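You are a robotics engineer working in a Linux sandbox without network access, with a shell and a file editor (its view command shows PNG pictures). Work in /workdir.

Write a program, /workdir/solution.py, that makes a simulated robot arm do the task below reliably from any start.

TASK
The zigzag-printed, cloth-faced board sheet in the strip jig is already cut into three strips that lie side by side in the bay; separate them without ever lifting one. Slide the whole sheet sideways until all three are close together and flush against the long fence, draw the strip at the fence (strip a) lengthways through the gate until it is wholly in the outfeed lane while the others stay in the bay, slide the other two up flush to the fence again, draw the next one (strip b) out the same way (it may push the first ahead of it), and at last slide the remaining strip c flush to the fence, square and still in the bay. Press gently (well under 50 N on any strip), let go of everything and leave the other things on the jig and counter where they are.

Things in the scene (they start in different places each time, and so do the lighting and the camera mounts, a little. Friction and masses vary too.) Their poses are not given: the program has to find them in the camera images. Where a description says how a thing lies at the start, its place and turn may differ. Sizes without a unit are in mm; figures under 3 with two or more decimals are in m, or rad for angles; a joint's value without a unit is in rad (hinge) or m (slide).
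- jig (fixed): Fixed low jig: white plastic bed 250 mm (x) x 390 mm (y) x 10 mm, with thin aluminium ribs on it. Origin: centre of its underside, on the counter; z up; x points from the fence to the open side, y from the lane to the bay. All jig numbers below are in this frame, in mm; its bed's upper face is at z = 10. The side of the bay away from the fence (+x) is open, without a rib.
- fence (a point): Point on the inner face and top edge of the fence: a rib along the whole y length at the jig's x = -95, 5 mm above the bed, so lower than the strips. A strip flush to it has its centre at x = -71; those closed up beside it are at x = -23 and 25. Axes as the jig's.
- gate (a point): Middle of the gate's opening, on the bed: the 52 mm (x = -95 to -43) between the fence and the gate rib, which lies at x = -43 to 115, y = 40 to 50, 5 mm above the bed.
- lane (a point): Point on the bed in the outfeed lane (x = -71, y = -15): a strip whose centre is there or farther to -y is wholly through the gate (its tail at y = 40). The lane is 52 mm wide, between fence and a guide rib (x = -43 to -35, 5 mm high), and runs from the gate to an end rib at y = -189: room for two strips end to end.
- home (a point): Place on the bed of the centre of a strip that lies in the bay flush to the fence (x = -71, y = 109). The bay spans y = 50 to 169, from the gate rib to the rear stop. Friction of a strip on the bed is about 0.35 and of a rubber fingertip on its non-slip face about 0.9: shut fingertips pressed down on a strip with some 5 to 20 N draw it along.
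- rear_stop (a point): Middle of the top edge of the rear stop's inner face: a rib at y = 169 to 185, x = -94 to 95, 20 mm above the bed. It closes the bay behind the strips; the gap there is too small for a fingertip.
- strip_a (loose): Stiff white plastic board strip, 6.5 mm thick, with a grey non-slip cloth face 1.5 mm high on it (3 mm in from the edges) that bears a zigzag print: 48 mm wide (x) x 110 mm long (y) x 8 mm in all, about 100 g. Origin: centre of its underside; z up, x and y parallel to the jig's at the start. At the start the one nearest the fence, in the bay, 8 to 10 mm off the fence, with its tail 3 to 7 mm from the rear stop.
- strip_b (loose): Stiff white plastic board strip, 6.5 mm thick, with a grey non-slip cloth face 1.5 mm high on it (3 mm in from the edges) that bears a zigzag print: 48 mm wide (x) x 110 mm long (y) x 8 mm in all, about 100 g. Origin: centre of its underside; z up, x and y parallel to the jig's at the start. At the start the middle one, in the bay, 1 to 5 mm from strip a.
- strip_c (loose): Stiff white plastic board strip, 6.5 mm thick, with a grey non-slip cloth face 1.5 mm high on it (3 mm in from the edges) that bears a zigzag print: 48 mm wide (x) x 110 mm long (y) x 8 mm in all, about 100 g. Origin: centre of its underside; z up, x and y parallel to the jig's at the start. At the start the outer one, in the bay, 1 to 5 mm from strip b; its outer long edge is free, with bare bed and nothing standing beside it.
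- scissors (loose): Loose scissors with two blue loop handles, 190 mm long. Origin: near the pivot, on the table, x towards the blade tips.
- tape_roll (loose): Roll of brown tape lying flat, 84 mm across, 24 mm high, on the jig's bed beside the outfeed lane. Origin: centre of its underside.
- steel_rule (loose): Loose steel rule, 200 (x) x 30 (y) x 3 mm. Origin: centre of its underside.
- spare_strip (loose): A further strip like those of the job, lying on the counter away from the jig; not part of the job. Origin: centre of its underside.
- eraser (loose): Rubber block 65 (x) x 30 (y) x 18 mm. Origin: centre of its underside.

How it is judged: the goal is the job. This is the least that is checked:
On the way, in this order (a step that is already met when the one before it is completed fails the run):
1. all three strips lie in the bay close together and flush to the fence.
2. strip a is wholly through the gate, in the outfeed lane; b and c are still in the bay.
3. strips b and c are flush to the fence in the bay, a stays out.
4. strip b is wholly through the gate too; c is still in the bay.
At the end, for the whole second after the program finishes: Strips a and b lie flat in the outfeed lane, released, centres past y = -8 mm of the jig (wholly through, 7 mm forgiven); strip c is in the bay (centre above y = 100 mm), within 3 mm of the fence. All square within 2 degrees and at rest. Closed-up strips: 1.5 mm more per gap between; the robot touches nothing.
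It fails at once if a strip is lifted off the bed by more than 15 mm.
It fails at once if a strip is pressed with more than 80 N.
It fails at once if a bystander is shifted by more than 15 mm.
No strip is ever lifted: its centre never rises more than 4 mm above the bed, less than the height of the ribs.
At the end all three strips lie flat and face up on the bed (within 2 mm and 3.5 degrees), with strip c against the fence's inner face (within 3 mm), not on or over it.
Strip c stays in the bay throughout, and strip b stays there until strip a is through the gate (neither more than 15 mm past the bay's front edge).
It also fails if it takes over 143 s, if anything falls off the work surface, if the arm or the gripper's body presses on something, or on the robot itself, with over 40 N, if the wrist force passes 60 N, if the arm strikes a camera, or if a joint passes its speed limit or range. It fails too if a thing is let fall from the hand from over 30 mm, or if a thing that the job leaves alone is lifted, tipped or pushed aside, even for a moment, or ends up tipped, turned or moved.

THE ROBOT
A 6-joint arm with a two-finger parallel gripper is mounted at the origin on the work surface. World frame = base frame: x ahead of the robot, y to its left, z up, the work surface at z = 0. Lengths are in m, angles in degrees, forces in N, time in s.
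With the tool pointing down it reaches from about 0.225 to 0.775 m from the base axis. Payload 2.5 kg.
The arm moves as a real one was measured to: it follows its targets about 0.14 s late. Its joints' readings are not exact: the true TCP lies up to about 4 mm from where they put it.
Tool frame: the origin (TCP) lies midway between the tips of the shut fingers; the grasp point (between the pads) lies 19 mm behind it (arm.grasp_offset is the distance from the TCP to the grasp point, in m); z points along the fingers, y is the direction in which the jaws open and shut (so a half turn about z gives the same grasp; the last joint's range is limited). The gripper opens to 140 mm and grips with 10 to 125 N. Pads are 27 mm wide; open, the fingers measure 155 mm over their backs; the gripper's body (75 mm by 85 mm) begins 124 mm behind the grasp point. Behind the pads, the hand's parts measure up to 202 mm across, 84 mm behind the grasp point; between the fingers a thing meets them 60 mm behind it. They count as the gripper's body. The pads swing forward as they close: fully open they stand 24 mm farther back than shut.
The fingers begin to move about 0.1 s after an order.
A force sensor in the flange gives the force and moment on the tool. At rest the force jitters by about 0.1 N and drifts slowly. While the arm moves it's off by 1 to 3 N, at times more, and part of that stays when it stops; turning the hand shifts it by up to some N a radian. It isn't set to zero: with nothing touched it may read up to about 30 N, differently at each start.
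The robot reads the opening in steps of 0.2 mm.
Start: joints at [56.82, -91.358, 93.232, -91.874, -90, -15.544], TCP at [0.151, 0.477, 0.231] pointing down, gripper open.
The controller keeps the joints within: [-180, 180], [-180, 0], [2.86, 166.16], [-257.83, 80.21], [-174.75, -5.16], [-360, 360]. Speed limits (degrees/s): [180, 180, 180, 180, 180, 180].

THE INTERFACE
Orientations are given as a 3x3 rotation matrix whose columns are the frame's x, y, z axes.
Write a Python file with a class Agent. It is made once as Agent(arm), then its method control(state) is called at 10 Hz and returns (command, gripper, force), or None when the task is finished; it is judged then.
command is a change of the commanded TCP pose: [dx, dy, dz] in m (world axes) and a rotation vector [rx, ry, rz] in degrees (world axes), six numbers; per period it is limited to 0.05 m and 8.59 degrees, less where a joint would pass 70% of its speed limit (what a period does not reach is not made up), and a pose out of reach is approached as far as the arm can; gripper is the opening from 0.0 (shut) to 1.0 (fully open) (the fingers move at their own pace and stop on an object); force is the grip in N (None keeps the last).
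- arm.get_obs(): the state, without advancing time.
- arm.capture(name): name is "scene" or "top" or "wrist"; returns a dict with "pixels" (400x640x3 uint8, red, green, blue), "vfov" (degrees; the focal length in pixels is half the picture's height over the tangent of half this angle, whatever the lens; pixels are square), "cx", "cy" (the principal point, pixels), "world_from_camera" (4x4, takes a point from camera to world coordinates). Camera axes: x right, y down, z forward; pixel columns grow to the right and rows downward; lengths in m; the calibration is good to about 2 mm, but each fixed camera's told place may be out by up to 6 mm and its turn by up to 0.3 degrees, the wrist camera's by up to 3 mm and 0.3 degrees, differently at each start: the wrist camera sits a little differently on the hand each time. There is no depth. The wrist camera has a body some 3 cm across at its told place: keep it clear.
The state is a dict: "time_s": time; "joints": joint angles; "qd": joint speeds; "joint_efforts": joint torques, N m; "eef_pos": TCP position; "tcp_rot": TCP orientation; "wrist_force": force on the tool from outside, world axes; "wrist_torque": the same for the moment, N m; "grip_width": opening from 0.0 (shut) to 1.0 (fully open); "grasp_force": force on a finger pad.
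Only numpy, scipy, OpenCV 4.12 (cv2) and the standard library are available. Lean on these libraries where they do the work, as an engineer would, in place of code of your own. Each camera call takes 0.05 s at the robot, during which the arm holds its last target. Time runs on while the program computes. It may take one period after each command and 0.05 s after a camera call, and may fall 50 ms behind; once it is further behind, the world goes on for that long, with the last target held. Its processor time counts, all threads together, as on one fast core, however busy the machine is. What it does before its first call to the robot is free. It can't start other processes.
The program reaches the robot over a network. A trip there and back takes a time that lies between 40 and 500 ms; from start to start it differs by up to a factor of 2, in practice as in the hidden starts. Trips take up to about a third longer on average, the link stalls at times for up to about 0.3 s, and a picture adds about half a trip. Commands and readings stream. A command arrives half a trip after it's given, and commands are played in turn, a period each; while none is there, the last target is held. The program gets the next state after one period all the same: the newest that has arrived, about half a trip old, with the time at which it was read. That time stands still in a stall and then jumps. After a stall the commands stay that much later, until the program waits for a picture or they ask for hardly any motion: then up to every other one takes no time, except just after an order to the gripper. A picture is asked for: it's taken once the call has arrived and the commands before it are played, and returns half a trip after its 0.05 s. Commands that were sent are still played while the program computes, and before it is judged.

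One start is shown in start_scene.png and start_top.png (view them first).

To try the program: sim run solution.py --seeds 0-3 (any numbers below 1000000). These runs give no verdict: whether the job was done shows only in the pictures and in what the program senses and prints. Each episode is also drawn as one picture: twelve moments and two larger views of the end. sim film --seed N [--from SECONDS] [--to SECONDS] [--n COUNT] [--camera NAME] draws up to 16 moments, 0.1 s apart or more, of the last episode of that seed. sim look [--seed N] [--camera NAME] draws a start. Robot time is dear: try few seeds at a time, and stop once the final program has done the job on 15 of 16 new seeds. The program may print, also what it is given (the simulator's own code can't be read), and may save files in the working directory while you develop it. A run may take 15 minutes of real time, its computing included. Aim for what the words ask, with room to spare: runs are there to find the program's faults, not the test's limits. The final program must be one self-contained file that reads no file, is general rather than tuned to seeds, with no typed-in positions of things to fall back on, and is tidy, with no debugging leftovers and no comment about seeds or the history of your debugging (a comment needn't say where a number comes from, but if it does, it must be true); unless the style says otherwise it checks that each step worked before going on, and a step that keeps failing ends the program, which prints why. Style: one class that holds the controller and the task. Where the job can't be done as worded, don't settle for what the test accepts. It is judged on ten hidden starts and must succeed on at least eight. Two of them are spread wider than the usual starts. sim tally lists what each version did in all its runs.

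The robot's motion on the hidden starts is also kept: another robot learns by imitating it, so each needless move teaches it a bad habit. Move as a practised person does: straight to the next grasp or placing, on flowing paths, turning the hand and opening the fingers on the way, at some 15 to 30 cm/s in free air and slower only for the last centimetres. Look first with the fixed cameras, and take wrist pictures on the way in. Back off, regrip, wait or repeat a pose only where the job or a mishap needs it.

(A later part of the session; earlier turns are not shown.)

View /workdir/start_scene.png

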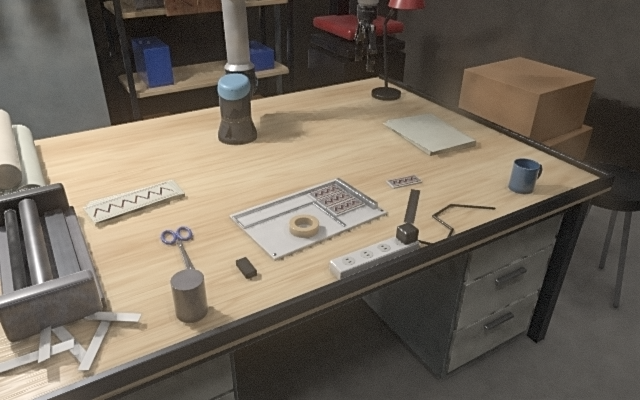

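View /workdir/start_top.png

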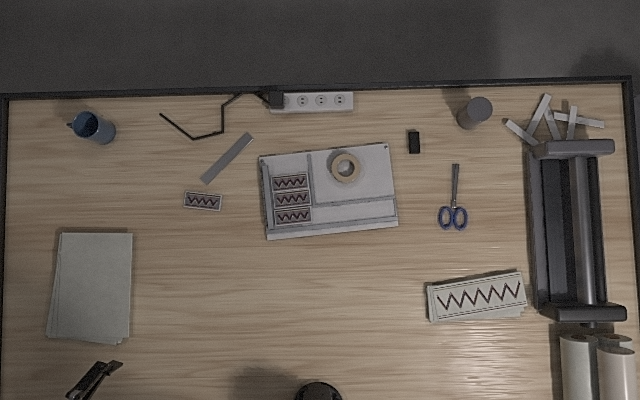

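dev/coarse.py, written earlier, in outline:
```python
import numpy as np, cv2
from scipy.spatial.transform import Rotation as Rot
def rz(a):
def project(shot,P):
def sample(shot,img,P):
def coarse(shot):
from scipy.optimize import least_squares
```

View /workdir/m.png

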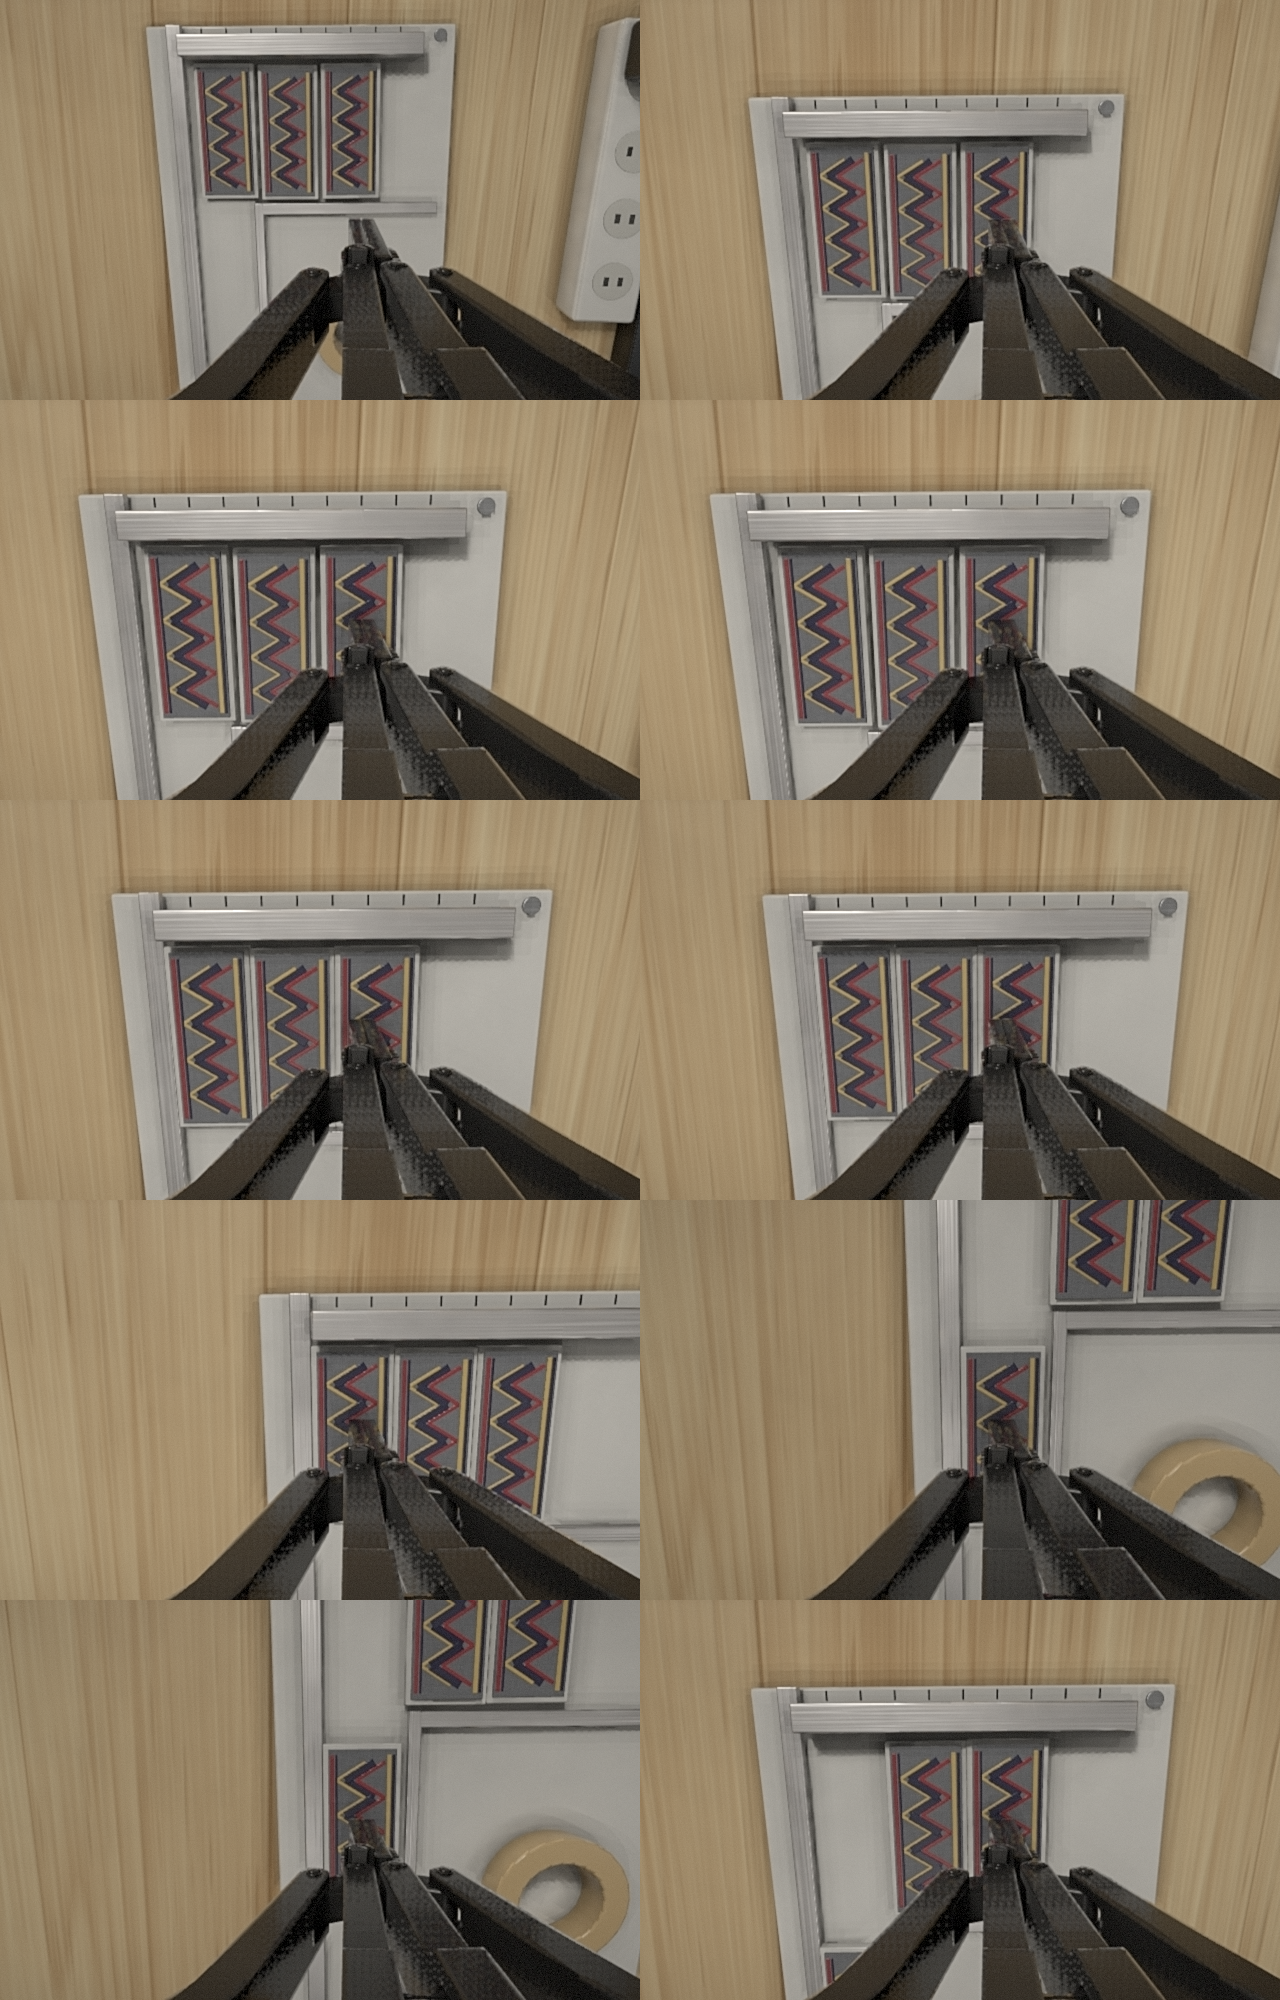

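```bash
cd /workdir; cat > dev/rect.py <<'E'
import pickle,numpy as np,cv2,sys
sys.path.insert(0,'dev'); from coarse import *
log,shots,c,a=pickle.load(open('dev/p1.pkl','rb'))
out=[]
for i in (1,6,9,10):
    s=shots[i]
    xs=np.arange(-140,140,.4);ys=np.arange(210,-60,-.4)
    G=np.stack([*np.meshgrid(xs,ys),np.full((len(ys),len(xs)),18.)],-1)/1e3
    out.append(sample(s,s['pixels'],G@rz(a).T+[*c,0])[...,::-1])
cv2.imwrite('m.png',np.vstack([np.hstack(out[:2]),np.hstack(out[2:])]))
cv2.imwrite('m2.png',cv2.resize(shots[6]['pixels'][80:340,110:450,::-1],None,fx=4,fy=4,interpolation=cv2.INTER_CUBIC))
E
python3 dev/rect.py
```

View /workdir/m.png

View /workdir/m2.png

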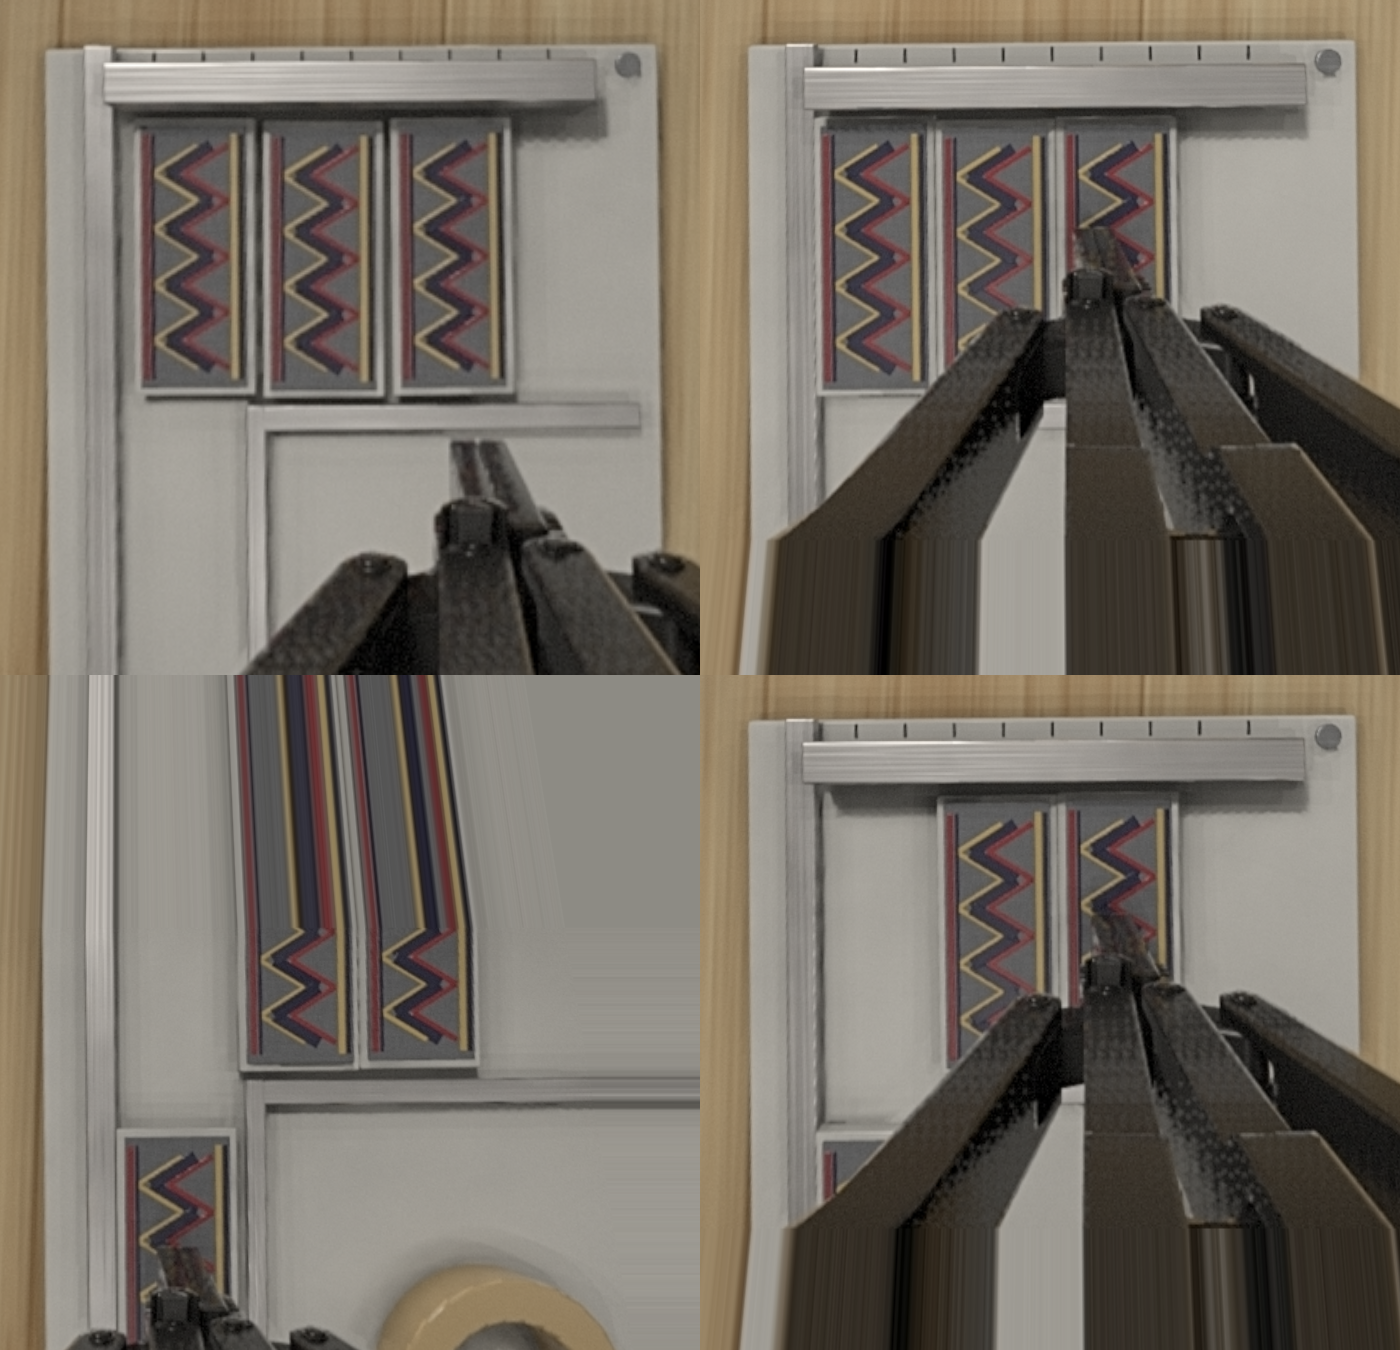

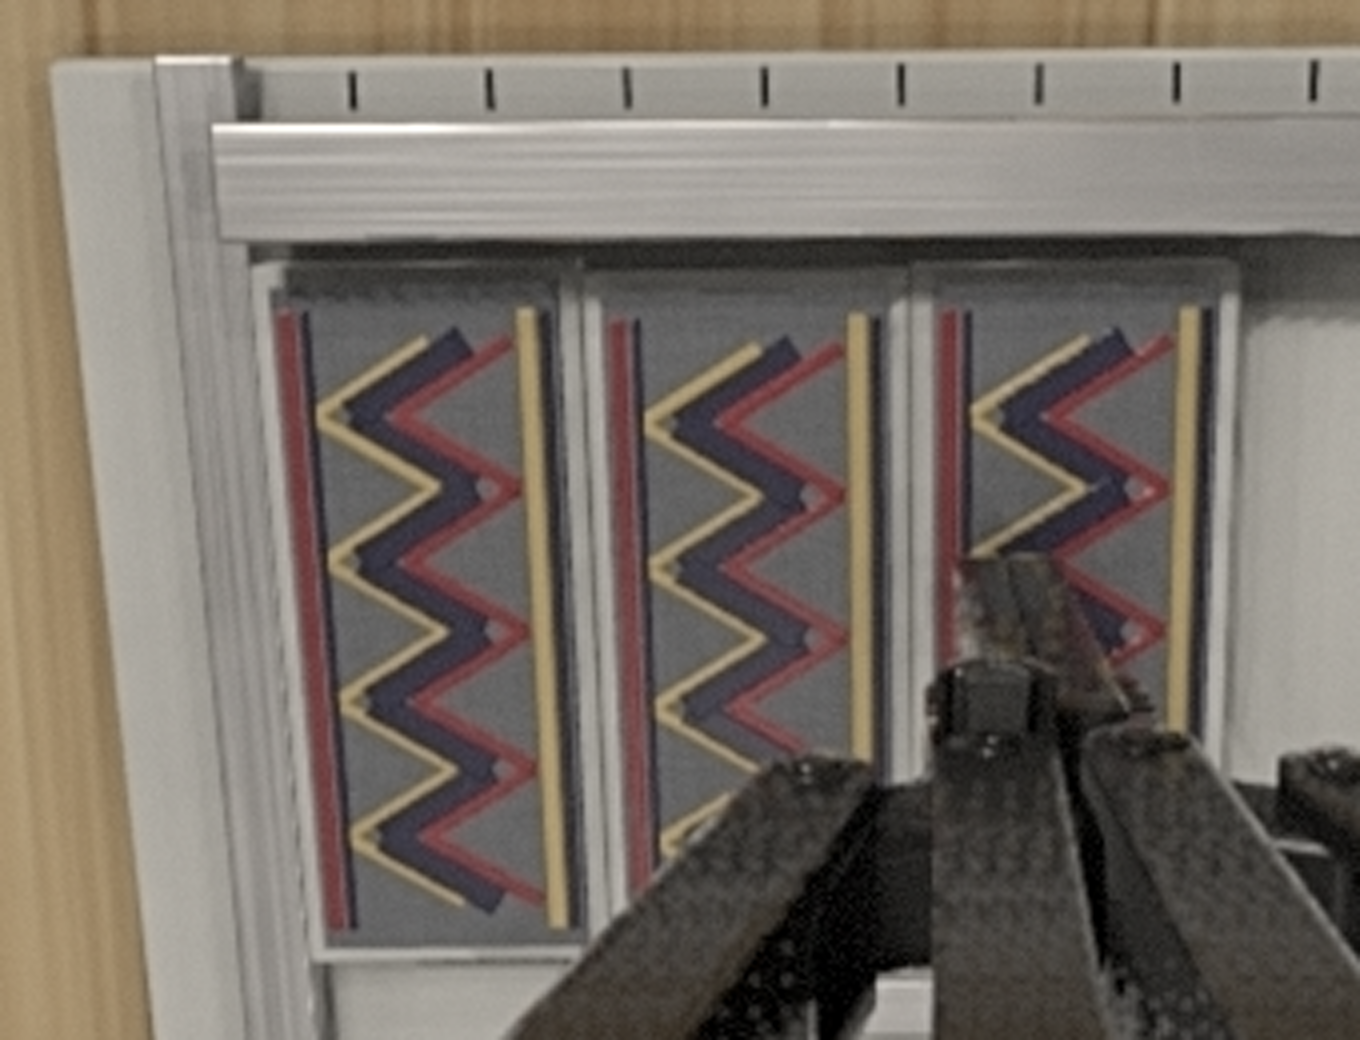

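```bash
cd /workdir; cat > dev/dist.py <<'E'
import pickle,numpy as np,cv2,sys
sys.path.insert(0,'dev'); from coarse import *
np.set_printoptions(precision=2,suppress=True,linewidth=200)
log,shots,c,a=pickle.load(open('dev/p1.pkl','rb'))
HAND=np.array([[335,205],[385,205],[415,252],[460,255],[640,350],[640,400],[145,400],[295,255],[328,250]])
m=np.ones((400,640),np.float32); cv2.fillPoly(m,[HAND],0); m[:4]=m[-4:]=0; m[:,:4]=m[:,-4:]=0
obs=[]
for s in shots[1:11]:
    rgb=cv2.GaussianBlur(s['pixels'].astype(np.float32),(0,0),0.8); warm=(rgb[...,0]-rgb[...,2])/(rgb.sum(2)+1)
    P=[];N=[]
    for sg in(-1,1):
        for y in np.arange(-.18,.181,.004): P.append([sg*.125,y,.01]);N.append([sg,0,0])
        for x in np.arange(-.115,.116,.004): P.append([x,sg*.195,.01]);N.append([0,sg,0])
    P=np.array(P);N=np.array(N,float); t=np.arange(-.009,.009,.0001)
    G=(P[:,None]+N[:,None]*t[:,None])@rz(a).T+[*c,0]
    ok=sample(s,m,G).min(1)>.99
    g=cv2.GaussianBlur(np.gradient(sample(s,warm,G),axis=1),(0,0),8,sigmaY=.7); d=t[g.argmax(1)]
    uv=project(s,(P+N*d[:,None])@rz(a).T+[*c,0])
    obs.append((s,uv[ok],P[ok],N[ok]))
def res(x,o,k):
    s,uv,P,N=o; f=200/np.tan(np.radians(s['vfov'])/2); n=(uv-[s['cx'],s['cy']])/f
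    n=n*(1+k*(n**2).sum(1,keepdims=True)); T=s['world_from_camera']; r=np.c_[n,np.ones(len(n))]@T[:3,:3].T
    X=T[:3,3]+r*((.01+x[2]/1e3-T[2,3])/r[:,2:]); X=(X-[c[0]+x[0]/1e3,c[1]+x[1]/1e3,0])@rz(a+np.radians(x[3]))
    return ((X-P)*N).sum(1)*1e3
for k in(0,.02,.04,.06,.08):
    r=least_squares(lambda x:np.concatenate([res(x,o,k) for o in obs]),np.zeros(4),loss='cauchy',f_scale=.5); print(k,r.x,r.cost,np.median(abs(r.fun)))
r=least_squares(lambda x:np.concatenate([res(x,o,x[4]) for o in obs]),np.zeros(5),loss='cauchy',f_scale=.5); print(r.x,r.x[4],r.cost)
for k in (0,r.x[4]):
  for o in obs:
    q=least_squares(lambda x:np.r_[res(x,o,k),x*.01],np.zeros(4),loss='cauchy',f_scale=.5); print(q.x,np.median(abs(q.fun)),len(q.fun))
s=shots[6]
xs=np.arange(-100,-40,.1);ys=np.arange(172,48,-.1)
G=np.stack([*np.meshgrid(xs,ys),np.full((len(ys),len(xs)),18.)],-1)/1e3
cv2.imwrite('m.png',sample(s,s['pixels'],G@rz(a).T+[*c,0])[...,::-1])
E
python3 dev/dist.py
```

```text
0 [ 1.87 -1.07  1.98  0.36] 35.95104967306508 0.1647534849617549
0.02 [ 1.7  -0.98  3.44  0.33] 36.48103904730989 0.17865143714855536
0.04 [ 1.65 -0.88  4.87  0.35] 49.282437423001255 0.1989571446978644
0.06 [ 1.63 -0.77  6.28  0.37] 70.06516006374942 0.2675386859660872
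0.08 [ 1.64 -0.67  7.68  0.4 ] 95.10391233500826 0.3484699737732258
[ 1.77 -1.03  2.64  0.34  0.01] 0.009086789699557526 34.3674932248339
[ 1.44 -1.82  2.45  0.37] 0.15099626363172108 180
[ 2.1  -1.12  2.29  0.43] 0.07221031696268143 140
[ 2.19 -1.02  2.21  0.43] 0.07684674489547016 133
[ 2.14 -1.    2.05  0.43] 0.07268860994119608 131
[ 2.04 -1.03  1.92  0.46] 0.05504551800769586 133
[ 2.25 -1.05  2.06  0.45] 0.05727222637977314 134
[ 4.81 -1.62 15.96  0.48] 0.03135304571434683 80
[ 4.67  0.19 25.34  0.35] 0.08488880738912602 42
[ 6.05  0.24 38.54  0.33] 0.08459916348521612 44
[ 2.16 -1.01  2.09  0.44] 0.058796723234999515 137
[ 1.37 -1.66  3.01  0.36] 0.14645920967278764 180
[ 1.95 -1.07  2.87  0.4 ] 0.08456128325276535 140
[ 2.   -0.97  2.86  0.39] 0.09841376945210478 133
[ 1.94 -0.96  2.72  0.39] 0.09559278256626724 131
[ 2.01 -0.98  2.56  0.44] 0.07716236652122177 133
[ 2.24 -1.01  2.69  0.44] 0.08198228050769474 134
[ 5.07 -1.49 16.5   0.56] 0.03273685754912742 80
[ 4.13  0.16 21.54  0.37] 0.0798327325746695 42
[ 5.2   0.21 32.02  0.35] 0.0816847928209602 44
[ 2.1  -0.96  2.71  0.42] 0.07580982919938584 137
```

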